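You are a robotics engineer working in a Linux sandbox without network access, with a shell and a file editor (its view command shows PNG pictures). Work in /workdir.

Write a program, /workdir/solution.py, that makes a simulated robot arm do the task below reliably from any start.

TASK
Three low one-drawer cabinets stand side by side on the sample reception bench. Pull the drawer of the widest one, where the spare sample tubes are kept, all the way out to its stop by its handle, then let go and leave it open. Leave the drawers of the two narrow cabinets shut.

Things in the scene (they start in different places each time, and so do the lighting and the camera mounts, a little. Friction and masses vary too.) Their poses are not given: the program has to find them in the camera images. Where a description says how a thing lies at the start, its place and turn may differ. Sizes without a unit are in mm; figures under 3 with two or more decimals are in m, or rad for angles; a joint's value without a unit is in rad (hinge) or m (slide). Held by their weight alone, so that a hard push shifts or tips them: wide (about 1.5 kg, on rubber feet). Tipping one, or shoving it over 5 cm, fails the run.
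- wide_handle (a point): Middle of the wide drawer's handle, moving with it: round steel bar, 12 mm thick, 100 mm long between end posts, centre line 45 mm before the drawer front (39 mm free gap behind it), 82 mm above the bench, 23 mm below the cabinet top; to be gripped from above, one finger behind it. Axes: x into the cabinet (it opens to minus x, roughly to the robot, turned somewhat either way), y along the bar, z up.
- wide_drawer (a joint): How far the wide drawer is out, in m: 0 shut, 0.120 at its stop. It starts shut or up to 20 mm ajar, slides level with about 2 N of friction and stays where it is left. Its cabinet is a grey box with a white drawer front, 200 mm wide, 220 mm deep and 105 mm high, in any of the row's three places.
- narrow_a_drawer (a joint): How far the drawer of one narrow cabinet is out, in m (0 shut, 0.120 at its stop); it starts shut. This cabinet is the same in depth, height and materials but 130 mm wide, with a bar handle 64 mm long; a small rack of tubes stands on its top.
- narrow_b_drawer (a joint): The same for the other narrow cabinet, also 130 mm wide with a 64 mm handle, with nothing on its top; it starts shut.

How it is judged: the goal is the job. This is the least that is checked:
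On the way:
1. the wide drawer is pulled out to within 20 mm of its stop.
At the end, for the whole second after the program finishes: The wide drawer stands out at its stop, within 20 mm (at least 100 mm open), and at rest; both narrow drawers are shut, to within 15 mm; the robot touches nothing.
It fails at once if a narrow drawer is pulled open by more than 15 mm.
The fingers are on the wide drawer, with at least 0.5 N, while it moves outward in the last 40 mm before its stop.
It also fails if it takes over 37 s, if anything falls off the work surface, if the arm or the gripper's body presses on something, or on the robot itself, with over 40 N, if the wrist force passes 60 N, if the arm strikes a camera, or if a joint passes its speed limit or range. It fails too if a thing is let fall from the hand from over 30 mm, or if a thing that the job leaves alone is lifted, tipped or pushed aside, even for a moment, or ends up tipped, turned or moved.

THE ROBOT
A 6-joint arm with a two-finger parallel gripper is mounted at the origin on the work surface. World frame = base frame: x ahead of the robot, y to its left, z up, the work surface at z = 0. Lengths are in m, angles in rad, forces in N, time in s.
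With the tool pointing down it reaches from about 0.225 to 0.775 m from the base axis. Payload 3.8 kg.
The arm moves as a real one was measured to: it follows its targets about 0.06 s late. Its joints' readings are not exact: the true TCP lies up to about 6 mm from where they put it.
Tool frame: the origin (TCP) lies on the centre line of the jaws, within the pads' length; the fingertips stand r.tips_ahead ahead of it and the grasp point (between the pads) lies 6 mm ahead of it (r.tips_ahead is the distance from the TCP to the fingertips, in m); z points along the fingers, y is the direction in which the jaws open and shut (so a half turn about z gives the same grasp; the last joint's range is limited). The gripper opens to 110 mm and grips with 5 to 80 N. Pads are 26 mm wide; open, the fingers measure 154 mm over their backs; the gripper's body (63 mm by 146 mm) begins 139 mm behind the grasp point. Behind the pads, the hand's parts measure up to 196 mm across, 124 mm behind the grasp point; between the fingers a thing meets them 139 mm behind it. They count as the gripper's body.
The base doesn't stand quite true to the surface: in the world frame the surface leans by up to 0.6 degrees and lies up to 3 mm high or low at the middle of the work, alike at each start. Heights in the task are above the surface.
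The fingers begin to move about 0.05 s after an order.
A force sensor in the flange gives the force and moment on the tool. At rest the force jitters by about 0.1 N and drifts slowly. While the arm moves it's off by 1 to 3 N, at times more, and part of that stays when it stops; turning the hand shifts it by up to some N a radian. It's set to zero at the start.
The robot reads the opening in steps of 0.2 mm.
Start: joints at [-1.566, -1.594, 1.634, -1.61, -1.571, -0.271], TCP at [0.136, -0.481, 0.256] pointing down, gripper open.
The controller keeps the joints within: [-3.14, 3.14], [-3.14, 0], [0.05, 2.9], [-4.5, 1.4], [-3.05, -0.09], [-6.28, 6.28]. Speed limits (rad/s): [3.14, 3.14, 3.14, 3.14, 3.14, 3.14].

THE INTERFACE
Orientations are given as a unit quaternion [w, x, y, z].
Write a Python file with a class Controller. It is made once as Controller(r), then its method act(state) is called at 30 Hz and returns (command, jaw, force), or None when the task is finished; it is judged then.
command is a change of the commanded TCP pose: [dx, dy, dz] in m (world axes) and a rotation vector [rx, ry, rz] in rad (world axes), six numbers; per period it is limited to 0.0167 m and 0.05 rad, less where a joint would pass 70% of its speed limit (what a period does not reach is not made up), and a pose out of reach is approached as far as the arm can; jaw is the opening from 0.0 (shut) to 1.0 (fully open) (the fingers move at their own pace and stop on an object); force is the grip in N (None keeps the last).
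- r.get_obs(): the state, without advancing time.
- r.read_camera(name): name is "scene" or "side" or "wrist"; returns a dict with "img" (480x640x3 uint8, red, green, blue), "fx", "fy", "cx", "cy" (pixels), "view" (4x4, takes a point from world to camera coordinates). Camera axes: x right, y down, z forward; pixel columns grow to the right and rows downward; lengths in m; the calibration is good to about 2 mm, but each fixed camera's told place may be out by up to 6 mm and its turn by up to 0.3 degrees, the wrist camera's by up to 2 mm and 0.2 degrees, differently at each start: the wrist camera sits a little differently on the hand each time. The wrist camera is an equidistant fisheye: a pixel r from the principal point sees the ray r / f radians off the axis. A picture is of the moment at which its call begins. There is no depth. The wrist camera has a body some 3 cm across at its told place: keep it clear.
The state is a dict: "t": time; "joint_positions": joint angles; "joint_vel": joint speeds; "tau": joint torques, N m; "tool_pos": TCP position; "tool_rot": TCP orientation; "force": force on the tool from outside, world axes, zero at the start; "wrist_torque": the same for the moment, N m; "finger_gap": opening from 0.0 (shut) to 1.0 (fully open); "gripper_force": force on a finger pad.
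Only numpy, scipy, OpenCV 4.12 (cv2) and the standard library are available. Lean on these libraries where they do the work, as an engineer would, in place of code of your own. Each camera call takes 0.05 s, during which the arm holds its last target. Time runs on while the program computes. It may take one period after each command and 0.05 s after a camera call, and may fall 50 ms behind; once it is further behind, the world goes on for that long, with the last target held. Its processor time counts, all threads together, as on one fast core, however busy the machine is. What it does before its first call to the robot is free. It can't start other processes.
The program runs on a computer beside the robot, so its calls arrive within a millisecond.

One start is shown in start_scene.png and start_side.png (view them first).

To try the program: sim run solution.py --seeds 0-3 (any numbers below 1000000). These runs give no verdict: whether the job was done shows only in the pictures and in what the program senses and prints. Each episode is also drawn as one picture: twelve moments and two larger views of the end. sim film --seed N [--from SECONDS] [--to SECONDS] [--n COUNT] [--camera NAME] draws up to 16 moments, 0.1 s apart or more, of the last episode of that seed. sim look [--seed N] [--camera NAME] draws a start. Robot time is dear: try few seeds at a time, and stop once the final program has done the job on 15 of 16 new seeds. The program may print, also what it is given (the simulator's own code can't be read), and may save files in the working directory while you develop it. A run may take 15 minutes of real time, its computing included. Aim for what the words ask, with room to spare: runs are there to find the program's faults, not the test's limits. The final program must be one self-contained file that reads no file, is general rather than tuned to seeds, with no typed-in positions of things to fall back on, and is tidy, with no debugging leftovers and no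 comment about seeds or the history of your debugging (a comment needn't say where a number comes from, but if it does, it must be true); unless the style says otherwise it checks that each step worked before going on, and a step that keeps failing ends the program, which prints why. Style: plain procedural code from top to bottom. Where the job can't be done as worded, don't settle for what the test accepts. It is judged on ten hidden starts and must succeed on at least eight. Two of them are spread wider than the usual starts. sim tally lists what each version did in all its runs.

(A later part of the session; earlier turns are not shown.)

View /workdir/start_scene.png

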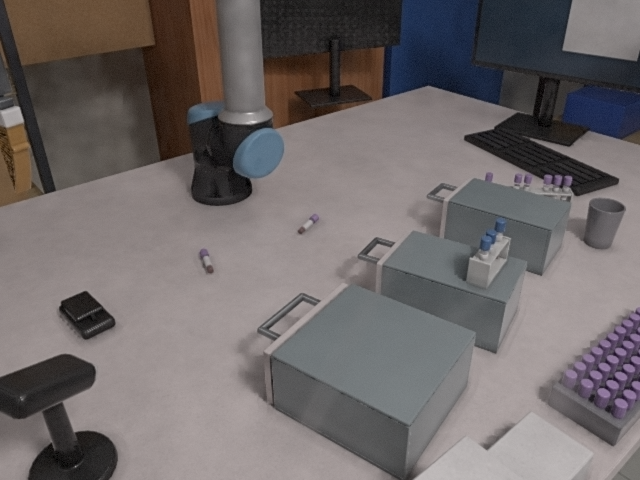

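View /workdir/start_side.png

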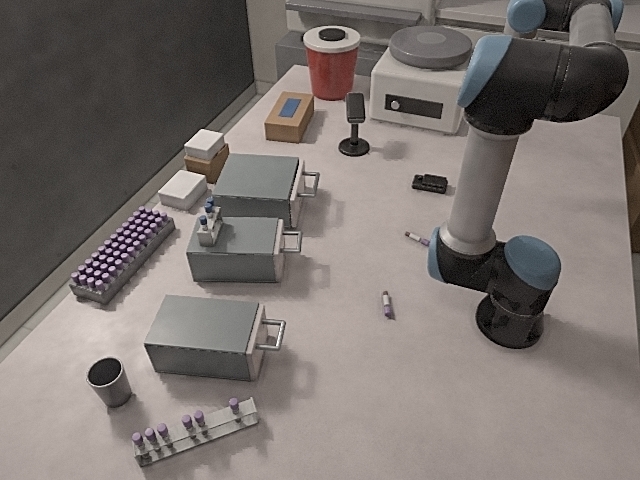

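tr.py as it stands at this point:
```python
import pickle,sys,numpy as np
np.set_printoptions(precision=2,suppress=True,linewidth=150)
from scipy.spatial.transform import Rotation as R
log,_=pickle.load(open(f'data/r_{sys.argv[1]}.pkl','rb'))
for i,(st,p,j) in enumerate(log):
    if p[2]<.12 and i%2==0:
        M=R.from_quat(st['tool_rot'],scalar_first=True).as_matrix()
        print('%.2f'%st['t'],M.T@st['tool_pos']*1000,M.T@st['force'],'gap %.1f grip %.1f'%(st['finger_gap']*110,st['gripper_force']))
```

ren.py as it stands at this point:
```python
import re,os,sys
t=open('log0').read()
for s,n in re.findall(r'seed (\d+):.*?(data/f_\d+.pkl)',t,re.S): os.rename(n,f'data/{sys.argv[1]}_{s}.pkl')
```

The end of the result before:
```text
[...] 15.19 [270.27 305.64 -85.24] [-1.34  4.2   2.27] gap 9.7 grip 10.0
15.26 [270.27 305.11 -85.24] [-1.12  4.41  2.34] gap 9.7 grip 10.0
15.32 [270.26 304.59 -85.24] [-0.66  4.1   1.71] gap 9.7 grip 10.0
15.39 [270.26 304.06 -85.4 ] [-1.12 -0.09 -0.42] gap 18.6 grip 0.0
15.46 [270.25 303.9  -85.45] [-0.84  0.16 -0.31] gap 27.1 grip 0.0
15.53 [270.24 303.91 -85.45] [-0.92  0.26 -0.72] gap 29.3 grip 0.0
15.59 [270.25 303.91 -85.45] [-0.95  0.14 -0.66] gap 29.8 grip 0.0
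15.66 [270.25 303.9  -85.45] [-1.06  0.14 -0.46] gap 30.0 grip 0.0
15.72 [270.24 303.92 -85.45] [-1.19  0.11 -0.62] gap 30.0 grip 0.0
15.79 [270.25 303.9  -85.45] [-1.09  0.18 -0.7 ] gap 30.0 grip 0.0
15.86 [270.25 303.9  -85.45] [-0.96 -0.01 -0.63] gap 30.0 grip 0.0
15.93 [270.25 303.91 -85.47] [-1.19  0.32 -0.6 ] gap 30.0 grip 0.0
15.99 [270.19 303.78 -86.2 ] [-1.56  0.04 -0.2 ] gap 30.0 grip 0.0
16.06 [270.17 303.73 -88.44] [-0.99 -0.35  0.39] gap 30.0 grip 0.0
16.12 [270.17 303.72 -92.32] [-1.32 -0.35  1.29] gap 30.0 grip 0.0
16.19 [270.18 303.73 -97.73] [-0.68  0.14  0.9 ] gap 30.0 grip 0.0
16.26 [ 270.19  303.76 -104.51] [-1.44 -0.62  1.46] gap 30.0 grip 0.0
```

```bash
cd /workdir; python3 tr.py 3 | sed -n '18,95p' | awk 'NR%2==0 || NR>55'; python3 - <<'E'
import pickle,cv2,numpy as np
cv2.imwrite('m.png',np.vstack([np.hstack([c['img'][...,::-1] for n,c in [pickle.load(open(f'data/r_{s}.pkl','rb'))[1][k] for k in (2,4,5)]]) for s in (2,3)]))
E
```

View /workdir/m.png

View /workdir/pics/film_27_2.png

```text
12.10 [348.16 457.28 -86.01] [-0.86 -0.19  0.31] gap 28.3 grip 0.0
12.23 [348.17 457.38 -85.93] [-1.    0.72  0.44] gap 9.7 grip 10.0
12.37 [348.16 457.36 -85.94] [-0.86  0.9   0.48] gap 9.7 grip 10.0
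12.50 [348.2  457.3  -85.88] [-0.36  2.23  1.23] gap 9.7 grip 10.0
12.63 [348.24 455.78 -85.75] [0.11 2.96 2.2 ] gap 9.7 grip 10.0
12.77 [348.21 451.93 -85.78] [-0.18  2.81  2.32] gap 9.7 grip 10.0
12.90 [348.18 446.   -85.8 ] [0.33 3.5  3.74] gap 9.7 grip 10.0
13.03 [348.14 438.27 -85.74] [-0.51  3.01  2.54] gap 9.7 grip 10.0
13.17 [348.1  430.25 -85.75] [-0.57  2.44  2.83] gap 9.7 grip 10.0
13.30 [348.06 422.23 -85.73] [-1.32  2.23  3.15] gap 9.7 grip 10.0
13.43 [348.03 414.24 -85.68] [-1.8   3.37  2.65] gap 9.7 grip 10.0
13.57 [348.   406.22 -85.67] [-1.74  2.23  4.22] gap 9.7 grip 10.0
13.70 [347.98 398.27 -85.52] [-2.26  2.76  2.17] gap 9.7 grip 10.0
13.83 [347.94 390.29 -85.55] [-2.3   3.54  2.68] gap 9.7 grip 10.0
13.97 [347.89 383.01 -85.54] [-2.66  2.46  2.94] gap 9.7 grip 10.0
14.10 [347.87 376.86 -85.53] [-2.32  1.98  2.84] gap 9.7 grip 10.0
14.23 [347.84 371.79 -85.52] [-3.03  2.71  3.32] gap 9.7 grip 10.0
14.37 [347.86 367.91 -85.43] [-3.19  2.96  1.93] gap 9.7 grip 10.0
14.50 [347.82 365.06 -85.43] [-2.27  2.11  2.5 ] gap 9.7 grip 10.0
14.63 [347.82 363.33 -85.43] [-2.82  1.56  2.66] gap 9.7 grip 10.0
14.77 [347.83 362.25 -85.42] [-2.78  1.6   2.75] gap 9.7 grip 10.0
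14.90 [347.81 361.19 -85.41] [-2.96  1.83  2.66] gap 9.7 grip 10.0
15.03 [347.8  360.12 -85.4 ] [-2.98  1.97  3.09] gap 9.7 grip 10.0
15.17 [347.79 359.06 -85.38] [-2.26  2.7   2.  ] gap 9.7 grip 10.0
15.30 [347.78 357.99 -85.37] [-2.57  2.48  2.2 ] gap 9.7 grip 10.0
15.43 [347.78 356.92 -85.37] [-2.83  2.88  2.54] gap 9.7 grip 10.0
15.57 [347.77 355.85 -85.37] [-2.83  2.85  2.58] gap 9.7 grip 10.0
15.70 [347.76 354.79 -85.35] [-2.42  3.7   2.33] gap 9.7 grip 10.0
15.77 [347.77 354.26 -85.35] [-2.17  3.71  2.5 ] gap 9.7 grip 10.0
15.83 [347.76 353.73 -85.35] [-2.89  3.45  2.28] gap 9.7 grip 10.0
15.90 [347.75 353.19 -85.35] [-2.65  2.21  2.31] gap 9.7 grip 10.0
15.97 [347.75 352.65 -85.36] [-2.9   2.85  2.1 ] gap 9.7 grip 10.0
16.03 [347.74 352.12 -85.36] [-2.82  2.38  2.79] gap 9.7 grip 10.0
16.10 [347.74 351.58 -85.35] [-2.51  2.77  3.01] gap 9.7 grip 10.0
16.17 [347.75 351.06 -85.32] [-2.62  2.54  2.24] gap 9.7 grip 10.0
16.23 [347.74 350.53 -85.31] [-2.8   2.99  1.57] gap 9.7 grip 10.0
16.30 [347.74 350.11 -85.24] [-2.41  5.85  3.2 ] gap 9.7 grip 10.0
16.37 [347.88 349.83 -85.03] [-0.88  5.41  4.53] gap 9.7 grip 10.0
16.43 [347.97 349.33 -85.18] [-0.66 -0.38  0.24] gap 18.6 grip 0.0
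16.50 [347.98 349.21 -85.24] [-0.94  0.18  0.38] gap 27.1 grip 0.0
16.57 [347.99 349.22 -85.24] [-0.65  0.34  0.4 ] gap 29.3 grip 0.0
16.63 [347.98 349.22 -85.24] [-0.86  0.2   0.43] gap 29.8 grip 0.0
16.70 [347.98 349.21 -85.24] [-0.78  0.2   0.3 ] gap 30.0 grip 0.0
16.77 [347.99 349.22 -85.24] [-0.82  0.15  0.44] gap 30.0 grip 0.0
16.83 [347.99 349.22 -85.24] [-0.89  0.09  0.49] gap 30.0 grip 0.0
16.90 [347.99 349.22 -85.24] [-0.92  0.35  0.49] gap 30.0 grip 0.0
16.97 [347.98 349.21 -85.27] [-0.97  0.14  0.73] gap 30.0 grip 0.0
17.03 [347.93 349.1  -86.01] [-0.49  0.43  0.91] gap 30.0 grip 0.0
17.10 [347.89 349.04 -88.27] [-0.35  0.59  1.19] gap 30.0 grip 0.0
17.17 [347.89 349.04 -92.15] [-0.09  0.76  2.72] gap 30.0 grip 0.0
```

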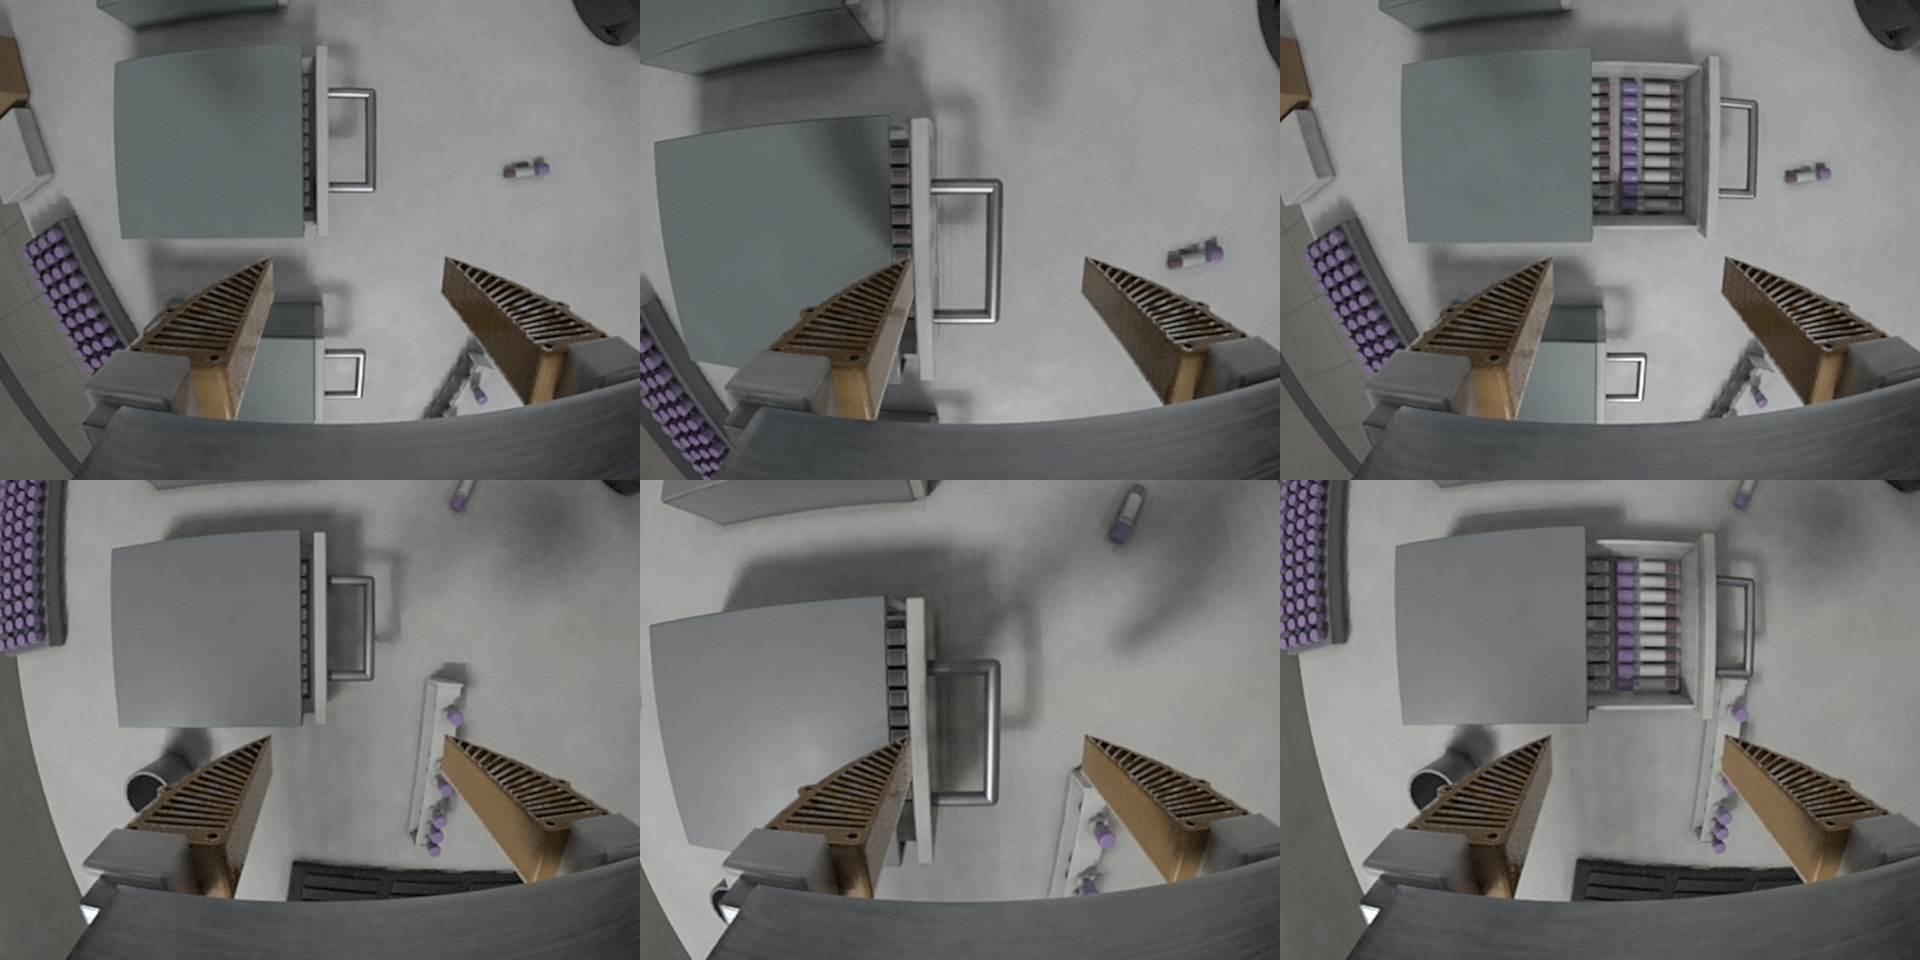

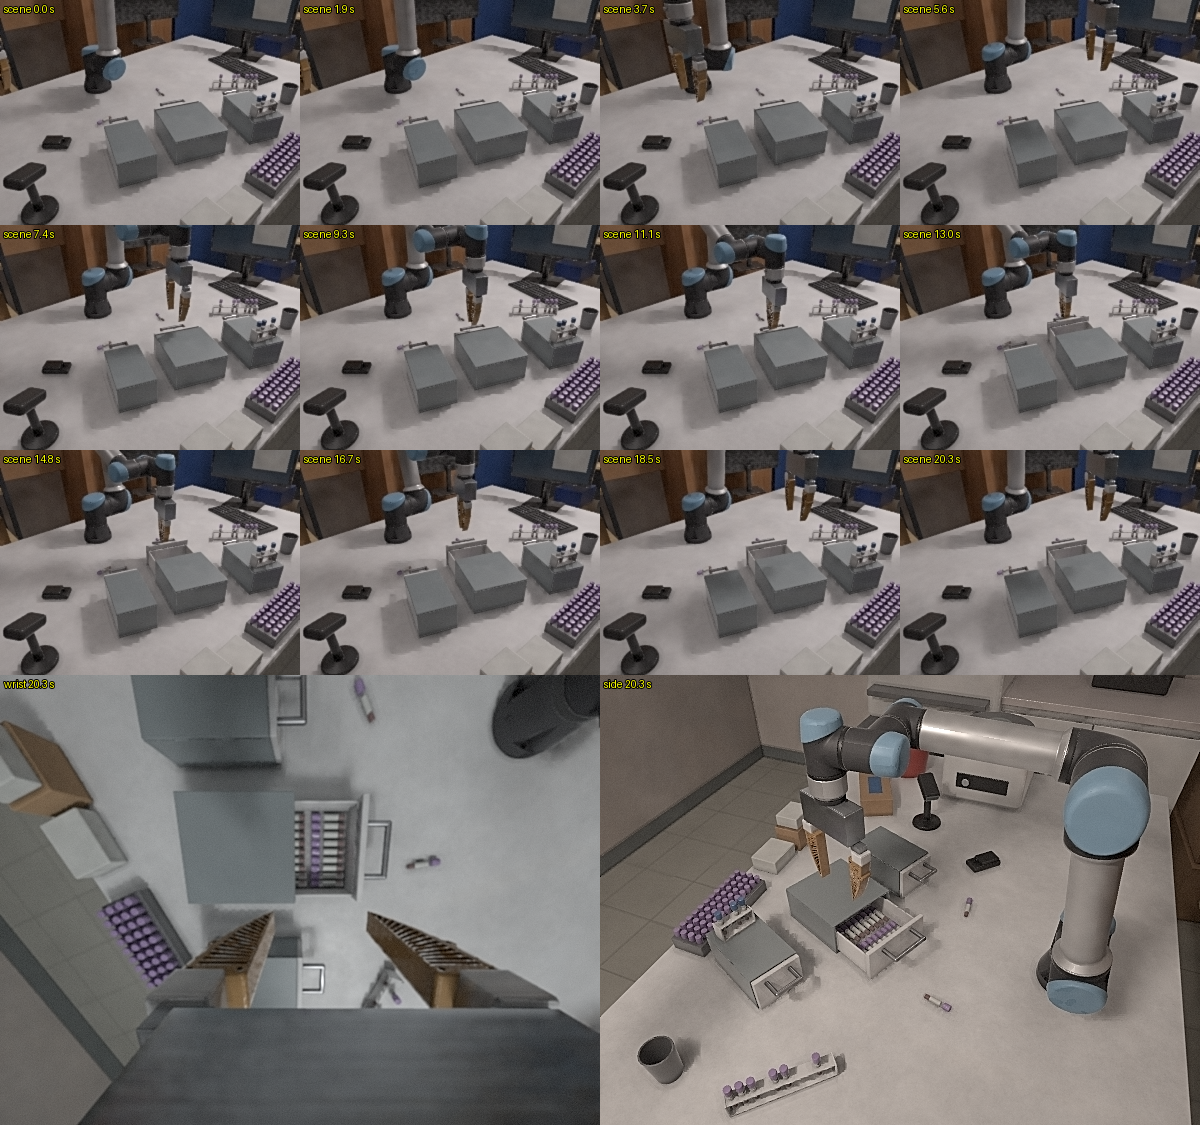

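```bash
cd /workdir; cat > solution.py <<'E'
"""Pull the drawer of the widest of three cabinets out to its stop.

The fixed cameras find the wide cabinet by the outline of its top. The wrist camera then measures
the top and the handle, the hand grips the bar from above and pulls until it feels the stop, and a
last look from above confirms that the drawer stands open.

A pose is (x, y, z, yaw), with its x axis pointing into the cabinet. The cabinet's origin is the
middle of its grey top; the handle's origin is the middle of the bar.
"""
import cv2
import numpy as np
from scipy.spatial.transform import Rotation

cv2.setNumThreads(1)

# The wide cabinet.
TOP_Z, TOP_DEPTH, TOP_WIDTH = 0.105, 0.210, 0.200
BAR_RADIUS, BAR_LENGTH = 0.006, 0.100
BAR_AHEAD, BAR_BELOW = 0.161, 0.023     # from the middle of the top, with the drawer shut
TRAVEL = 0.120
OPEN_ENOUGH = TRAVEL - 0.006

# Outlines seen from above. An edge is (axis across it, place on that axis, start, end, polarity),
# with polarity +1 where the picture brightens along the axis, -1 where it darkens, 0 for either.
# A blank is the size of a featureless rectangle around the origin.
TOP_OUTLINE = {
    "name": "the wide cabinet's top",
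    "edges": [(axis, side * across / 2, 0.01 - along / 2, along / 2 - 0.01, 0)
              for axis, across, along in ((0, TOP_DEPTH, TOP_WIDTH), (1, TOP_WIDTH, TOP_DEPTH))
              for side in (-1, 1)],
    "blank": (TOP_DEPTH - 0.03, TOP_WIDTH - 0.03)}
HANDLE_OUTLINE = {
    "name": "the wide handle",
    "edges": [(0, rim * BAR_RADIUS, 0.01 - BAR_LENGTH / 2, BAR_LENGTH / 2 - 0.01, rim) for rim in (-1, 1)]
    + [(1, side * BAR_LENGTH / 2 + rim * BAR_RADIUS, 0.008, 0.032, rim)
       for side in (-1, 1) for rim in (-1, 1)],
    "blank": None}
MIN_SCORE = 0.35

# The robot.
RATE = 30
REACH_MIN, REACH_MAX = 0.225, 0.775
JAW_SPAN = 0.110
JAW_OPEN, JAW_NARROW, JAW_SHUT = 1.0, 0.030 / JAW_SPAN, 0.0
GRIP_FORCE = 10.0
GRIP_HEIGHT, HOVER_HEIGHT, CLEAR_HEIGHT = 0.005, 0.07, 0.12     # TCP above the bar
SURVEY_OFFSET = (-0.145, 0.08, 0.175)   # TCP in the cabinet's frame: the fingers hide none of the top
SURVEY_REACH = 0.75

# Pulling.
PULL_SPEED, CREEP_SPEED, PULL_ACCEL = 0.06, 0.006, 0.12
CREEP_ZONE, OVERRUN = 0.007, 0.004      # before and beyond the expected stop
BUMP_FORCE, JAM_FORCE, STOP_FORCE = 6.0, 10.0, 1.6
YIELD_FORCE, YIELD_GAIN = 1.5, 0.001    # give way sideways beyond this force, in m/s per N

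TRIES = 3
LAST_START = 26.0                       # a further pull begun after this would not end in time


class Failure(Exception):
    """A step that could not be done."""


# ---------------------------------------------------------------- vision

def to_world(pose, x, y, z):
    """World coordinates of points given in a pose's frame."""
    c, s = np.cos(pose[3]), np.sin(pose[3])
    return np.stack(np.broadcast_arrays(c * x - s * y, s * x + c * y, z), -1) + pose[:3]


def out_axis(pose):
    """Unit vector along which the drawer opens."""
    return -np.array([np.cos(pose[3]), np.sin(pose[3]), 0.0])


def take_picture(r, name):
    """A camera's calibration together with the log brightness of its picture."""
    cam = r.read_camera(name)
    grey = cv2.cvtColor(cam["img"], cv2.COLOR_RGB2GRAY).astype(np.float32)
    return {**cam, "brightness": np.log(grey + 10), "fisheye": name == "wrist"}


def plan_view(picture, pose, half_size, cell):
    """The level plane through a pose as a picture shows it, on a grid in the pose's frame."""
    ticks = np.arange(-half_size, half_size + 1) * cell
    view = picture["view"]
    rays = to_world(pose, *np.meshgrid(ticks, ticks), 0) @ view[:3, :3].T + view[:3, 3]
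    if picture["fisheye"]:
        off_axis = np.hypot(rays[..., 0], rays[..., 1]) + 1e-9
        scale = np.arctan2(off_axis, rays[..., 2]) / off_axis
    else:
        scale = 1 / np.maximum(rays[..., 2], 1e-3)
    columns = (picture["cx"] + picture["fx"] * scale * rays[..., 0]).astype(np.float32)
    rows = (picture["cy"] + picture["fy"] * scale * rays[..., 1]).astype(np.float32)
    return cv2.remap(picture["brightness"], columns, rows, cv2.INTER_LINEAR, borderMode=cv2.BORDER_REPLICATE)


def mean_over(image, middle, size, cell):
    """For each cell, the image's mean over a rectangle (middle, size) placed relative to it."""
    means = cv2.blur(image, tuple(2 * round(side / cell / 2) + 1 for side in size))
    shift = np.array([[1, 0, -middle[0] / cell], [0, 1, -middle[1] / cell]])
    return cv2.warpAffine(means, shift, image.shape)


def outline_scores(plan, outline, cell):
    """Score, at most 1, for the outline's origin lying at each cell; every edge has to show."""
    slopes = cv2.Sobel(plan, -1, 1, 0, scale=0.25), cv2.Sobel(plan, -1, 0, 1, scale=0.25)
    scores = 1.0
    for axis, place, start, end, polarity in outline["edges"]:
        order = -1 if axis else 1
        across = cv2.blur(slopes[axis], (1, 11)[::order])
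        along = cv2.blur(np.abs(slopes[1 - axis]), (1, 11)[::order])
        strength = np.maximum((polarity * across if polarity else np.abs(across)) - along, 0.001)
        scores = scores * mean_over(strength / (strength + 0.03), (place, (start + end) / 2)[::order],
                                    (0, end - start)[::order], cell)
    scores = scores ** (1 / len(outline["edges"]))
    if outline["blank"]:
        clutter = np.clip((cv2.magnitude(*slopes) - 0.04) / 0.08, 0, 1)
        scores = scores - 2.5 * mean_over(clutter, (0, 0), outline["blank"], cell)
    return scores


def match_outline(pictures, outline, guess, span, turns=(0,), rises=(0,), cell=0.001, slack=0.0):
    """Best (score, pose) of a level outline within span (x, y) of the guess.

    turns (degrees) and rises (m) are the changes of yaw and height to try.
    The pictures may disagree about the place by slack.
    """
    extent = max(abs(value) for edge in outline["edges"] for value in edge[1:4])
    half = round((max(span) + extent) / cell) + 8
    nx, ny = round(span[0] / cell), round(span[1] / cell)
    width = 2 * round(slack / cell) + 1
    matches = []
    for rise in rises:
        plans = [plan_view(picture, guess + (0, 0, rise, 0), half, cell) for picture in pictures]
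        for turn in turns:
            spin = cv2.getRotationMatrix2D((half, half), float(turn), 1)
            total = 0.0
            for plan in plans:
                turned = cv2.warpAffine(plan, spin, plan.shape, borderMode=cv2.BORDER_REPLICATE)
                total = total + cv2.dilate(outline_scores(turned, outline, cell), np.ones((width, width)))
            total = cv2.blur(total / len(plans), (width, width))
            _, score, _, (i, j) = cv2.minMaxLoc(total[half - ny:half + ny + 1, half - nx:half + nx + 1])
            frame = guess + (0, 0, rise, np.radians(turn))
            matches.append((score, np.r_[to_world(frame, (i - nx) * cell, (j - ny) * cell, 0), frame[3]]))
    return max(matches, key=lambda match: match[0])


def find(r, cameras, outline, guess, *searches):
    """Pose of an outline after ever finer searches; takes new pictures if the match is weak."""
    for _ in range(TRIES):
        pictures = [take_picture(r, name) for name in cameras]
        pose = guess
        for search in searches:
            score, pose = match_outline(pictures, outline, pose, **search)
        if score >= MIN_SCORE:
            return pose
    raise Failure(f"cannot make out {outline['name']} (cameras: {', '.join(cameras)}; score {score:.2f})")


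def find_cabinet(r):
    """Rough pose of the wide cabinet, searched for wherever its handle could be reached ahead."""
    middle = np.array([(REACH_MIN + REACH_MAX) / 2 + BAR_AHEAD, 0, TOP_Z, 0])
    return find(r, ("scene", "side"), TOP_OUTLINE, middle,
                dict(span=(0.45, 0.55), turns=np.arange(-50, 51, 2), cell=0.003, slack=0.009))


def measure_cabinet(r, rough):
    """Exact pose of the wide cabinet from above; the top's apparent size gives its height."""
    return find(r, ("wrist",), TOP_OUTLINE, rough,
                dict(span=(0.035, 0.035), turns=np.linspace(-5, 5, 11), rises=np.linspace(-0.012, 0.012, 7)),
                dict(span=(0.004, 0.004), turns=np.linspace(-0.8, 0.8, 9), rises=np.linspace(-0.003, 0.003, 5)))


def measure_handle(r, cabinet):
    """Pose of the handle, anywhere along the drawer's travel, and how far out the drawer is."""
    halfway = np.r_[to_world(cabinet, -BAR_AHEAD - TRAVEL / 2, 0, -BAR_BELOW), cabinet[3]]
    handle = find(r, ("wrist",), HANDLE_OUTLINE, halfway,
                  dict(span=(TRAVEL / 2 + 0.012, 0.01), rises=(-0.002, 0, 0.002)))
    return handle, (handle - cabinet)[:3] @ out_axis(cabinet) - BAR_AHEAD


# ---------------------------------------------------------------- motion
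# The generators yield one command per period. `arm` holds the latest state and what has been
# commanded so far: position, rotation and jaw.

def step(arm, shift=(0, 0, 0), turn=(0, 0, 0)):
    """One period's command, noted in arm."""
    arm["pos"] = arm["pos"] + shift
    arm["rot"] = Rotation.from_rotvec(turn) * arm["rot"]
    return np.r_[shift, turn].astype(float), arm["jaw"], GRIP_FORCE


def wait(arm, seconds):
    """Hold still; returns the mean force over the last few periods."""
    forces = []
    for _ in range(round(seconds * RATE)):
        yield step(arm)
        forces.append(arm["state"]["force"])
    return np.mean(forces[-4:], axis=0)


def set_jaw(arm, jaw):
    """Move the fingers and wait until they stand still; returns the gap in m."""
    arm["jaw"] = jaw
    for _ in range(8):
        before = arm["state"]["finger_gap"]
        yield from wait(arm, 0.2)
        if abs(arm["state"]["finger_gap"] - before) < 0.004:
            break
    return arm["state"]["finger_gap"] * JAW_SPAN


def move(arm, target, yaw, speed, max_force=np.inf):
    """Swing smoothly about the base to a target, pointing down, with the jaws opening along yaw.

    Returns False if the force changed by more than max_force on the way and so ended the move.
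    """
    c, s = np.cos(yaw), np.sin(yaw)
    turn = (Rotation.from_matrix([[-s, c, 0], [c, s, 0], [0, 0, -1]]) * arm["rot"].inv()).as_rotvec()
    start, end = (np.array([np.hypot(x, y), np.arctan2(y, x), z]) for x, y, z in (arm["pos"], target))
    length = np.linalg.norm((end - start) * (1, max(start[0], end[0]), 1))
    periods = round(RATE * max(np.pi / 2 * max(length / speed, np.linalg.norm(turn)), 0.5))
    shares = (1 - np.cos(np.linspace(0, np.pi, periods + 1))) / 2
    rest_force = arm["state"]["force"]
    for before, share in zip(shares, shares[1:]):
        radius, bearing, z = start + share * (end - start)
        point = np.array([radius * np.cos(bearing), radius * np.sin(bearing), z])
        yield step(arm, point - arm["pos"], turn * (share - before))
        if np.linalg.norm(arm["state"]["force"] - rest_force) > max_force:
            return False
    yield from wait(arm, 0.25)
    if np.linalg.norm(arm["state"]["tool_pos"] - target) > 0.004:
        raise Failure(f"the arm did not reach {np.round(target, 3)}")
    return True


def pull(arm, outward, distance, free_force):
    """Draw the gripped handle out, creeping over the last stretch until the stop is felt.

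    distance is the expected way to the stop. The cabinet slides under little more force than the
    drawer does, so the pull never goes far beyond it. Returns whether the stop was felt.
    """
    pulled, speed, drags = 0.0, 0.0, []
    while pulled < distance + OVERRUN:
        force = arm["state"]["force"] - free_force
        drags.append(-force @ outward)
        room = max(distance - CREEP_ZONE - pulled, 0.0)
        if room == 0 and np.mean(drags[-3:]) > np.median(drags[-RATE:]) + STOP_FORCE:
            return True
        if drags[-1] > JAM_FORCE:
            break
        speed = min(speed + PULL_ACCEL / RATE, PULL_SPEED, np.sqrt(CREEP_SPEED ** 2 + PULL_ACCEL * room))
        sideways = force + drags[-1] * outward
        give = YIELD_GAIN * (sideways - np.clip(sideways, -YIELD_FORCE, YIELD_FORCE))
        pulled += speed / RATE
        yield step(arm, (speed * outward + give) / RATE)
    return False


# ---------------------------------------------------------------- the job

def survey(r, arm, cabinet):
    """Look down on the cabinet; returns its pose, its handle's pose and the drawer's opening."""
    spot = to_world(cabinet, *SURVEY_OFFSET)
    spot[:2] *= min(1.0, SURVEY_REACH / np.hypot(*spot[:2]))
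    arm["jaw"] = JAW_OPEN
    yield from move(arm, spot, cabinet[3], 0.35)
    cabinet = measure_cabinet(r, cabinet)
    return cabinet, *measure_handle(r, cabinet)


def open_drawer(r, arm, cabinet, handle):
    """Grip the bar, pull, let go and rise clear; returns what happened, in words."""
    yaw = cabinet[3]
    yield from move(arm, to_world(handle, 0, 0, HOVER_HEIGHT), yaw, 0.25)
    handle, opening = measure_handle(r, cabinet)
    arm["jaw"] = JAW_NARROW
    yield from move(arm, to_world(handle, 0, 0, HOVER_HEIGHT - 0.01), yaw, 0.1)
    if abs((yield from set_jaw(arm, JAW_NARROW)) - JAW_NARROW * JAW_SPAN) > 0.003:
        raise Failure("the fingers did not close far enough to fit behind the bar")

    if not (yield from move(arm, to_world(handle, 0, 0, GRIP_HEIGHT), yaw, 0.07, BUMP_FORCE)):
        outcome = "the fingers met something on the way down"
    else:
        free_force = yield from wait(arm, 0.15)
        gap = yield from set_jaw(arm, JAW_SHUT)
        if abs(gap - 2 * BAR_RADIUS) > BAR_RADIUS:
            outcome = f"the fingers missed the bar (gap {gap * 1000:.0f} mm)"
        elif (yield from pull(arm, out_axis(cabinet), TRAVEL - opening, free_force)):
            outcome = "pulled until the stop was felt"
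        else:
            outcome = "pulled, but did not feel the stop where it should be"
        if (yield from set_jaw(arm, JAW_NARROW)) < 3 * BAR_RADIUS:
            raise Failure("the fingers did not let go of the bar")

    yield from move(arm, np.r_[arm["pos"][:2], handle[2] + CLEAR_HEIGHT], yaw, 0.15)
    return outcome


def job(r, arm):
    """The whole task, from the first picture to the last check."""
    arm["pos"] = np.array(arm["state"]["tool_pos"])
    arm["rot"] = Rotation.from_quat(arm["state"]["tool_rot"], scalar_first=True)
    try:
        cabinet, handle, opening = yield from survey(r, arm, find_cabinet(r))
        print(f"wide cabinet at {np.round(cabinet, 3)}, drawer {opening * 1000:.0f} mm out")
        for _ in range(TRIES):
            outcome = yield from open_drawer(r, arm, cabinet, handle)
            earlier = cabinet
            cabinet, handle, opening = yield from survey(r, arm, cabinet)
            shifted = np.linalg.norm((cabinet - earlier)[:2])
            print(f"{outcome}; drawer {opening * 1000:.0f} mm out, cabinet moved {shifted * 1000:.0f} mm")
            if opening >= OPEN_ENOUGH:
                return
            if arm["state"]["t"] > LAST_START:
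                break
        raise Failure("the drawer is still short of its stop")
    except Failure as reason:
        print(f"giving up: {reason}")


class Controller:
    def __init__(self, r):
        self.arm = {"jaw": JAW_OPEN}
        self.commands = job(r, self.arm)

    def act(self, state):
        self.arm["state"] = state
        return next(self.commands, None)
E
cat > off.py <<'E'
import pickle,time,numpy as np,solution as S,rectlib
np.set_printoptions(precision=4,suppress=True)
class Rb:
    def __init__(s,d): s.d=d
    def read_camera(s,n): return s.d[n]
mo=S.match_outline
def m2(*a,**k):
    t=time.process_time();o=mo(*a,**k);print('   score %.2f'%o[0],np.array(o[1]),'%.2fs'%(time.process_time()-t),end='');return o
S.match_outline=m2
def hz(c,h):
    o=mo([S.take_picture(Rb({'wrist':c}),'wrist')],S.HANDLE_OUTLINE,h,(.006,.006),rises=np.arange(-.01,.011,.001),cell=.001);return '%.2f z %.4f'%(o[0],o[1][2])
rough={}
for s in range(20):
    d=pickle.load(open(f'data/fixed_{s}.pkl','rb'))
    ref=rectlib.find_tops(list(d.values()))[0][1:]
    rough[s]=p=S.find_cabinet(Rb(d));print(s,p[:3]-rectlib.to_world(ref,np.array([.108,0,.105])))
for s in (2,3,6,7,8,9):
    print(s)
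    if s>5: cs=pickle.load(open(f'data/w_{s}.pkl','rb'))[1];cs=[cs[0],cs[2]]
    else: cs=[pickle.load(open(f'data/r_{s}.pkl','rb'))[1][k][1] for k in (2,4,5)]
    cab=rough[s]
    for i,c in enumerate(cs):
        if i!=1: cab=S.measure_cabinet(Rb({'wrist':c}),cab);print()
        h,o=S.measure_handle(Rb({'wrist':c}),cab);print(' open %.4f'%o,hz(c,h))
E
python3 off.py
```

```text
   score 0.67 [ 0.7169 -0.2397  0.105   0.0698] 1.08s0 [ 0.0051 -0.0025  0.    ]
   score 0.78 [0.625  0.1582 0.105  0.2793] 1.11s1 [-0.0006  0.0037  0.    ]
   score 0.79 [ 0.6477  0.0151  0.105  -0.384 ] 1.06s2 [-0.0025 -0.001   0.    ]
   score 0.79 [ 0.652   0.3014  0.105  -0.0698] 1.07s3 [0.0021 0.0027 0.    ]
   score 0.81 [ 0.7828  0.0041  0.105  -0.1396] 1.06s4 [ 0.0015 -0.0005  0.    ]
   score 0.74 [ 0.7311 -0.1325  0.105   0.1396] 1.09s5 [ 0.0039 -0.002   0.    ]
   score 0.80 [ 0.7684 -0.2769  0.105  -0.0349] 1.13s6 [ 0.0049 -0.0017  0.    ]
   score 0.68 [ 0.7687 -0.3324  0.105   0.0349] 1.10s7 [ 0.002  -0.0014  0.    ]
   score 0.79 [ 0.6363 -0.0201  0.105  -0.0349] 1.05s8 [0.002  0.0014 0.    ]
   score 0.63 [ 0.5706 -0.1903  0.105  -0.1396] 1.03s9 [ 0.0017 -0.0043  0.    ]
   score 0.79 [ 0.6371 -0.1446  0.105  -0.3491] 1.02s10 [-0.0018 -0.0036  0.    ]
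   score 0.78 [ 0.6067  0.0769  0.105  -0.0349] 1.02s11 [0.0054 0.0005 0.    ]
   score 0.72 [ 0.7121 -0.3462  0.105  -0.1047] 1.06s12 [ 0.0014 -0.0002  0.    ]
   score 0.70 [ 0.7372 -0.2985  0.105  -0.1396] 1.09s13 [-0.0018 -0.0031  0.    ]
   score 0.59 [0.6995 0.3586 0.105  0.0349] 1.13s14 [ 0.002  -0.0014  0.    ]
   score 0.79 [ 0.7098 -0.04    0.105  -0.2443] 1.09s15 [ 0.0024 -0.0058  0.    ]
   score 0.81 [ 0.6611 -0.2612  0.105   0.0349] 1.05s16 [ 0.002  -0.0014  0.    ]
   score 0.81 [ 0.7803  0.0649  0.105  -0.0349] 1.06s17 [0.002  0.0014 0.    ]
   score 0.72 [ 0.7412  0.0099  0.105  -0.1396] 1.10s18 [ 0.0011 -0.0035  0.    ]
   score 0.69 [0.528  0.2896 0.105  0.2793] 1.07s19 [0.0017 0.0006 0.    ]
2
   score 0.78 [ 0.6515  0.009   0.105  -0.4189] 0.40s   score 0.79 [ 0.6515  0.009   0.1035 -0.4154] 0.15s
   score 0.90 [ 0.4896  0.0804  0.0825 -0.4154] 0.02s open 0.0160 0.92 z 0.0865
   score 0.72 [ 0.4896  0.0804  0.0785 -0.4154] 0.02s open 0.0160 0.91 z 0.0885
   score 0.66 [ 0.647   0.011   0.1035 -0.4154] 0.42s   score 0.66 [ 0.647   0.011   0.102  -0.4119] 0.16s
   score 0.90 [ 0.3858  0.1251  0.081  -0.4119] 0.02s open 0.1240 0.92 z 0.0860
3
   score 0.84 [ 0.6571  0.302   0.109  -0.0698] 0.40s   score 0.84 [ 0.6571  0.302   0.1105 -0.0698] 0.15s
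   score 0.76 [ 0.4824  0.3132  0.0895 -0.0698] 0.02s open 0.0140 0.76 z 0.0885
   score 0.75 [ 0.4814  0.3133  0.0895 -0.0698] 0.02s open 0.0150 0.75 z 0.0895
   score 0.83 [ 0.6561  0.3021  0.1105 -0.0698] 0.41s   score 0.84 [ 0.6571  0.302   0.109  -0.0663] 0.16s
   score 0.87 [ 0.3757  0.3207  0.088  -0.0663] 0.02s open 0.1210 0.87 z 0.0880
6
   score 0.83 [ 0.7682 -0.2799  0.109  -0.0524] 0.42s   score 0.84 [ 0.7682 -0.2799  0.109  -0.0454] 0.16s
   score 0.91 [ 0.5894 -0.2718  0.086  -0.0454] 0.02s open 0.0180 0.91 z 0.0860
   score 0.93 [ 0.5894 -0.2728  0.088  -0.0454] 0.02s open 0.0180 0.93 z 0.0850
7
   score 0.86 [ 0.77   -0.3414  0.105   0.0349] 0.42s   score 0.86 [ 0.77   -0.3414  0.105   0.0349] 0.16s
   score 0.82 [ 0.5921 -0.3476  0.082   0.0349] 0.02s open 0.0170 0.82 z 0.0830
   score 0.87 [ 0.5911 -0.3477  0.084   0.0349] 0.02s open 0.0180 0.87 z 0.0830
8
   score 0.76 [ 0.6384 -0.0162  0.105  -0.0349] 0.41s   score 0.77 [ 0.6374 -0.0162  0.1065 -0.0314] 0.16s
   score 0.92 [ 0.4635 -0.0097  0.0855 -0.0314] 0.02s open 0.0130 0.92 z 0.0865
   score 0.91 [ 0.4635 -0.0097  0.0855 -0.0314] 0.02s open 0.0130 0.92 z 0.0875
9
   score 0.69 [ 0.5777 -0.2035  0.105  -0.1571] 0.42s   score 0.72 [ 0.5767 -0.2034  0.1065 -0.1641] 0.17s
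   score 0.90 [ 0.4121 -0.1751  0.0835 -0.1641] 0.02s open 0.0060 0.90 z 0.0835
   score 0.91 [ 0.4111 -0.1749  0.0855 -0.1641] 0.02s open 0.0070 0.91 z 0.0855
```

```bash
cd /workdir; cat > prof.py <<'E'
import pickle,numpy as np,solution as S,cv2
np.set_printoptions(precision=1,suppress=True)
class Rb:
    def __init__(s,d): s.d=d
    def read_camera(s,n): return s.d[n]
ims=[]
for s in (2,3,6,7,8,9):
    rough=S.find_cabinet(Rb(pickle.load(open(f'data/fixed_{s}.pkl','rb'))))
    if s>5: cs=pickle.load(open(f'data/w_{s}.pkl','rb'))[1][:1]
    else: cs=[pickle.load(open(f'data/r_{s}.pkl','rb'))[1][k][1] for k in (2,5)]
    for c in cs:
        r=Rb({'wrist':c});cab=S.measure_cabinet(r,rough)
        p=S.plan_view(S.take_picture(r,'wrist'),cab,250,.0005)
        t=np.arange(-250,250)*.5+.25;out=[]
        for q,e in ((p,105),(p.T,100)):
          for sd in(-1,1):
            o=[]
            for a in (80,200,320):
                g=np.abs(np.diff(q[a:a+100].mean(0)));m=np.abs(t-sd*e)<6;o.append(t[m][g[m].argmax()])
            out.append(np.array(o))
        print(s,cab[2],*out)
        im=cv2.cvtColor(np.clip((np.exp(p)-10)*1.5,0,255).astype('u1'),cv2.COLOR_GRAY2BGR)
        for x in(40,460):
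            for y in(50,450): cv2.drawMarker(im,(x,y),(0,0,255),markerSize=14)
        ims.append(im)
cv2.imwrite('m.png',np.vstack([np.hstack(ims[:4]),np.hstack(ims[4:])]))
E
python3 prof.py
```

View /workdir/m.png

```text
2 0.1035 [-105.2 -105.2 -105.8] [104.8 105.2 105.8] [-99.8 -99.8 -99.8] [100.2 101.2 101.2]
2 0.102 [-107.2 -107.8 -107.2] [103.8 104.8 105.2] [ -99.8 -100.2 -100.8] [100.8 100.8 101.2]
3 0.1105 [-104.2 -105.2 -104.8] [104.2 104.2 104.2] [-99.8 -99.8 -99.8] [ 99.2 101.2 101.2]
3 0.109 [-105.2 -105.2 -105.2] [104.2 104.8 105.2] [-100.2  -99.8 -100.8] [100.8  99.8 101.2]
6 0.109 [-105.2 -105.2 -105.8] [105.2 105.2 105.2] [-99.2 -99.8 -99.8] [99.2 99.2 99.8]
7 0.105 [-105.2 -105.2 -105.2] [104.2 105.8 106.2] [ -99.8  -99.2 -100.2] [100.8 100.8 100.8]
8 0.1065 [-105.8 -110.2 -105.8] [103.8 104.8 105.2] [-99.2 -99.2 -99.2] [ 99.8  99.8 102.2]
9 0.1065 [-110.8 -110.2 -110.2] [104.2 104.8 105.2] [-99.8 -99.8 -99.8] [100.2 100.2 103.2]
```

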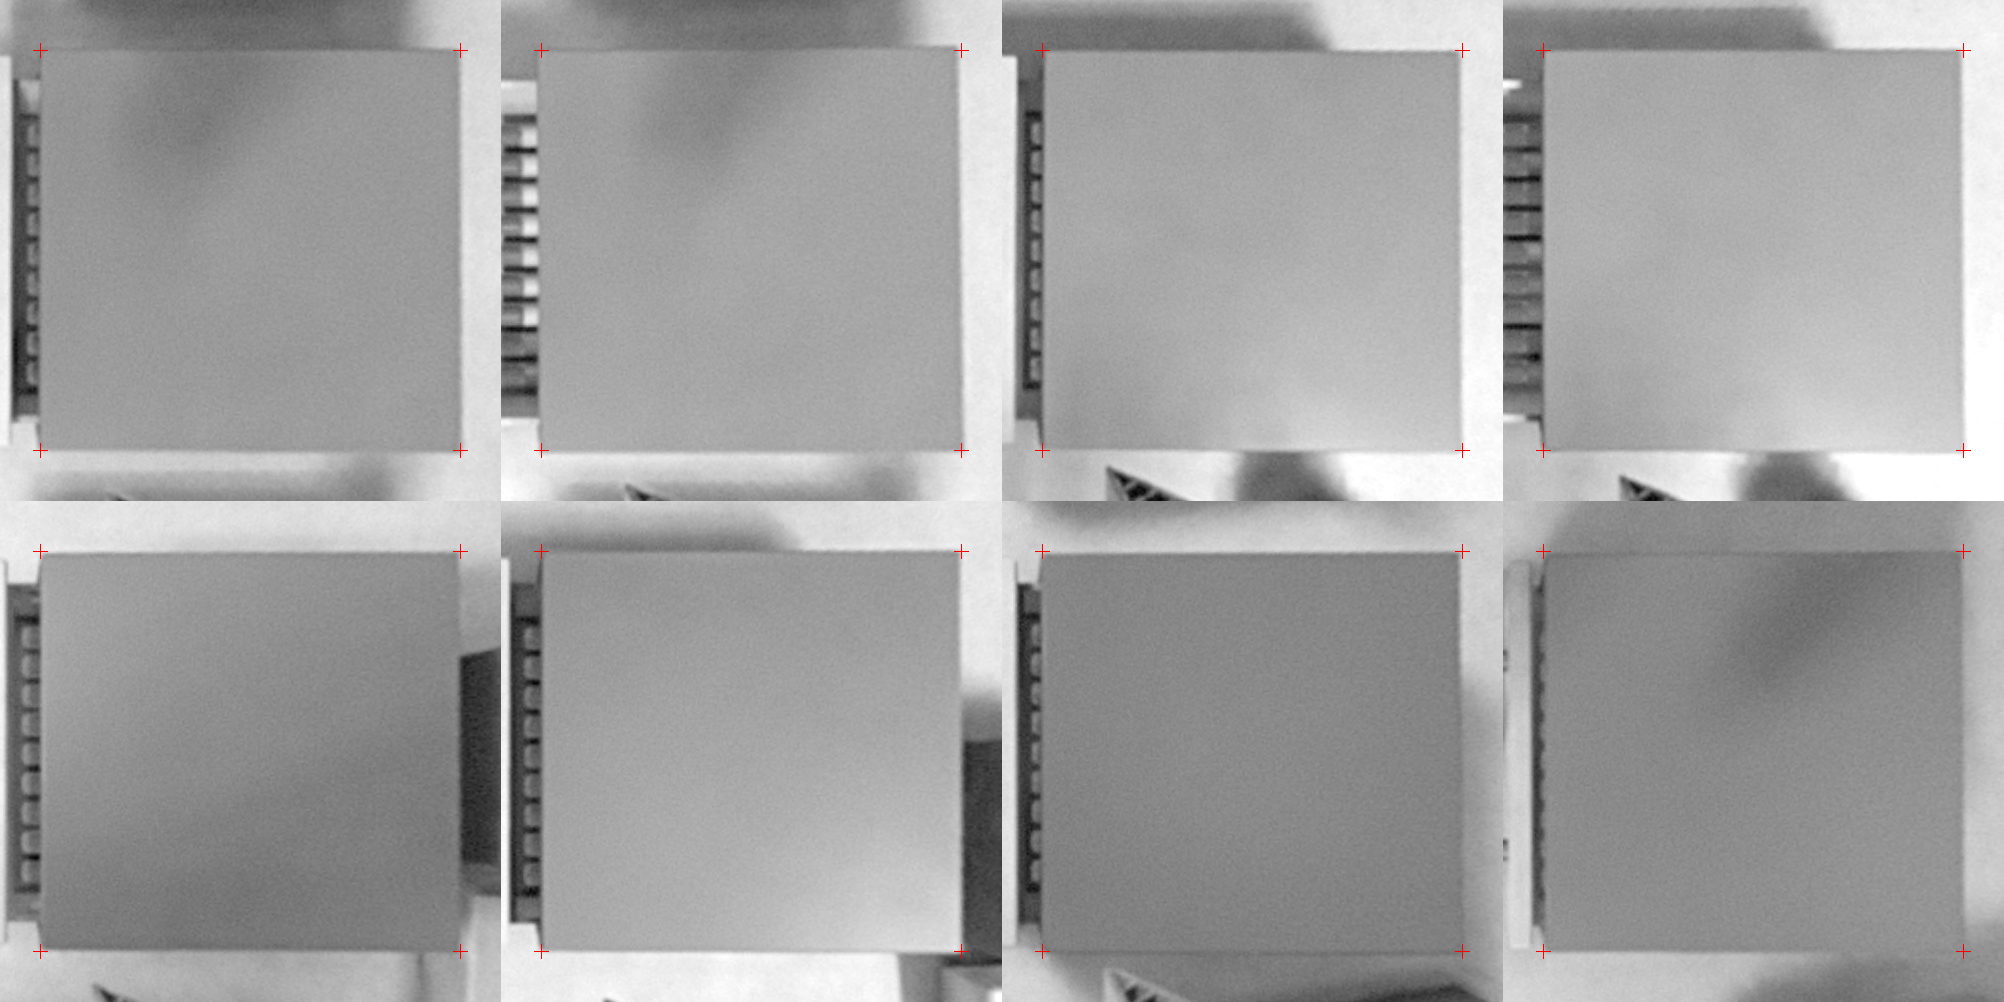

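```bash
cd /workdir; sed -i 's/rises=(-0.002, 0, 0.002)/rises=np.linspace(-0.009, 0.009, 13)/; s/BAR_AHEAD, BAR_BELOW = 0.161/BAR_AHEAD, BAR_BELOW = 0.162/' solution.py
cat > sm.py <<'E'
import pickle,sys,numpy as np
np.set_printoptions(precision=1,suppress=True,linewidth=170)
from scipy.spatial.transform import Rotation as R
for s in sys.argv[1:]:
    log,_=pickle.load(open(f'data/r_{s}.pkl','rb'))
    M=R.from_quat(log[-1][0]['tool_rot'],scalar_first=True).as_matrix()
    F=np.array([l[0]['force'] for l in log])@M;P=np.array([l[0]['tool_pos'] for l in log])@M*1000
    g=np.array([l[2]==0 for l in log]);i=np.flatnonzero(g);a,b=i[0],i[-1];F=F-F[a-4:a].mean(0)
    print(s,'travel',P[b+10]-P[a],'descent max',np.abs(F[a-45:a]).max(0),'close',F[a+8:a+12].mean(0),'creep',np.median(F[b-25:b-2],0),'end',F[b-4:b+3,1],'gap %.1f'%(log[b][0]['finger_gap']*110))
E
cat solution.py tail.txt > dev.py; sim run dev.py --seeds 11-14 | tee log0; python3 ren.py r; python3 sm.py 11 12 13 14
```

```text
seed 11: ran (18.73 s, 2.28 s of it while the program computed)
  peaks (forces smoothed over 0.04 s; joint_speed as a share of its limit): {'wrist_N': 5.42, 'joint_speed': 0.31}
  printed:
      score 0.78 [ 0.6047  0.077   0.105  -0.0349]
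      score 0.69 [ 0.6068  0.0789  0.105  -0.0524]
      score 0.72 [ 0.6068  0.0789  0.105  -0.0593]
      score 0.92 [ 0.4341  0.0892  0.085  -0.0593]
    wide cabinet at [ 0.607  0.079  0.105 -0.059], drawer 11 mm out
      score 0.92 [ 0.435   0.0881  0.0865 -0.0593]
      score 0.60 [ 0.6068  0.0789  0.105  -0.0593]
      score 0.61 [ 0.6088  0.0788  0.102  -0.0559]
      score 0.89 [ 0.3243  0.0957  0.085  -0.0559]
    pulled until the stop was felt; drawer 123 mm out, cabinet moved 2 mm
    data/f_100030374.pkl
seed 12: ran (17.99 s, 2.34 s of it while the program computed)
  peaks (forces smoothed over 0.04 s; joint_speed as a share of its limit): {'wrist_N': 5.99, 'joint_speed': 0.28}
  printed:
      score 0.72 [ 0.7131 -0.3462  0.105  -0.1047]
      score 0.80 [ 0.7131 -0.3543  0.105  -0.1222]
      score 0.82 [ 0.7131 -0.3543  0.105  -0.1152]
      score 0.88 [ 0.5333 -0.3335  0.085  -0.1152]
    wide cabinet at [ 0.713 -0.354  0.105 -0.115], drawer 19 mm out
      score 0.92 [ 0.5323 -0.3334  0.0865 -0.1152]
      score 0.79 [ 0.7131 -0.3543  0.105  -0.1152]
      score 0.79 [ 0.7131 -0.3543  0.105  -0.1187]
      score 0.88 [ 0.4321 -0.3208  0.082  -0.1187]
    pulled until the stop was felt; drawer 121 mm out, cabinet moved 0 mm
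    data/f_96603529.pkl
seed 13: ran (17.72 s, 2.23 s of it while the program computed)
  peaks (forces smoothed over 0.04 s; joint_speed as a share of its limit): {'wrist_N': 5.86, 'joint_speed': 0.3}
  printed:
      score 0.71 [ 0.7382 -0.2985  0.105  -0.1396]
      score 0.82 [ 0.7413 -0.305   0.109  -0.1396]
      score 0.82 [ 0.7413 -0.305   0.109  -0.1431]
      score 0.89 [ 0.581  -0.2819  0.086  -0.1431]
    wide cabinet at [ 0.741 -0.305  0.109 -0.143], drawer 0 mm out
      score 0.87 [ 0.5808 -0.2829  0.0875 -0.1431]
      score 0.63 [ 0.7444 -0.3044  0.105  -0.1431]
      score 0.63 [ 0.7444 -0.3044  0.1035 -0.1431]
      score 0.89 [ 0.4652 -0.2652  0.0865 -0.1431]
    pulled until the stop was felt; drawer 120 mm out, cabinet moved 3 mm
    data/f_93494232.pkl
seed 14: ran (21.38 s, 2.3 s of it while the program computed)
  peaks (forces smoothed over 0.04 s; joint_speed as a share of its limit): {'wrist_N': 5.55, 'joint_speed': 0.44}
  printed:
      score 0.59 [0.7005 0.3586 0.105  0.0349]
      score 0.83 [0.7048 0.3517 0.109  0.0349]
      score 0.83 [0.7048 0.3517 0.109  0.0349]
      score 0.83 [0.5228 0.3464 0.089  0.0349]
    wide cabinet at [0.705 0.352 0.109 0.035], drawer 20 mm out
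      score 0.87 [0.5218 0.3463 0.0905 0.0349]
      score 0.83 [0.7047 0.3527 0.109  0.0349]
      score 0.83 [0.7038 0.3517 0.1105 0.0349]
      score 0.79 [0.4209 0.3428 0.086  0.0349]
    pulled until the stop was felt; drawer 121 mm out, cabinet moved 1 mm
    data/f_103704299.pkl
seed 11 drawn, picture: /workdir/pics/film_31_11.png
seed 12 drawn, picture: /workdir/pics/film_31_12.png
seed 13 drawn, picture: /workdir/pics/film_31_13.png
seed 14 drawn, picture: /workdir/pics/film_31_14.png
4 run
11 travel [  -0.1 -110.3    1.1] descent max [1.4 0.8 0.8] close [-0.1 -0.  -0.1] creep [-0.9  2.4  1.1] end [2.6 2.3 2.3 5.  4.7 5.4 5.1] gap 9.7
12 travel [   0.  -102.7    0.9] descent max [0.7 0.8 1.6] close [ 0.1 -0.   0.2] creep [0.4 2.5 1.3] end [1.6 1.7 1.8 4.2 5.6 5.5 5.4] gap 9.7
13 travel [  -0.1 -117.9    1.1] descent max [1.2 1.1 1.2] close [0.5 0.3 0. ] creep [-1.3  1.9  1.1] end [1.9 1.6 1.8 3.8 4.6 5.5 5.6] gap 9.7
14 travel [   0.6 -100.6    1. ] descent max [1.3 0.8 1.4] close [-0.   0.4 -0. ] creep [1.6 2.1 1. ] end [2.1 2.3 2.5 2.3 4.4 5.1 5.1] gap 9.7
```

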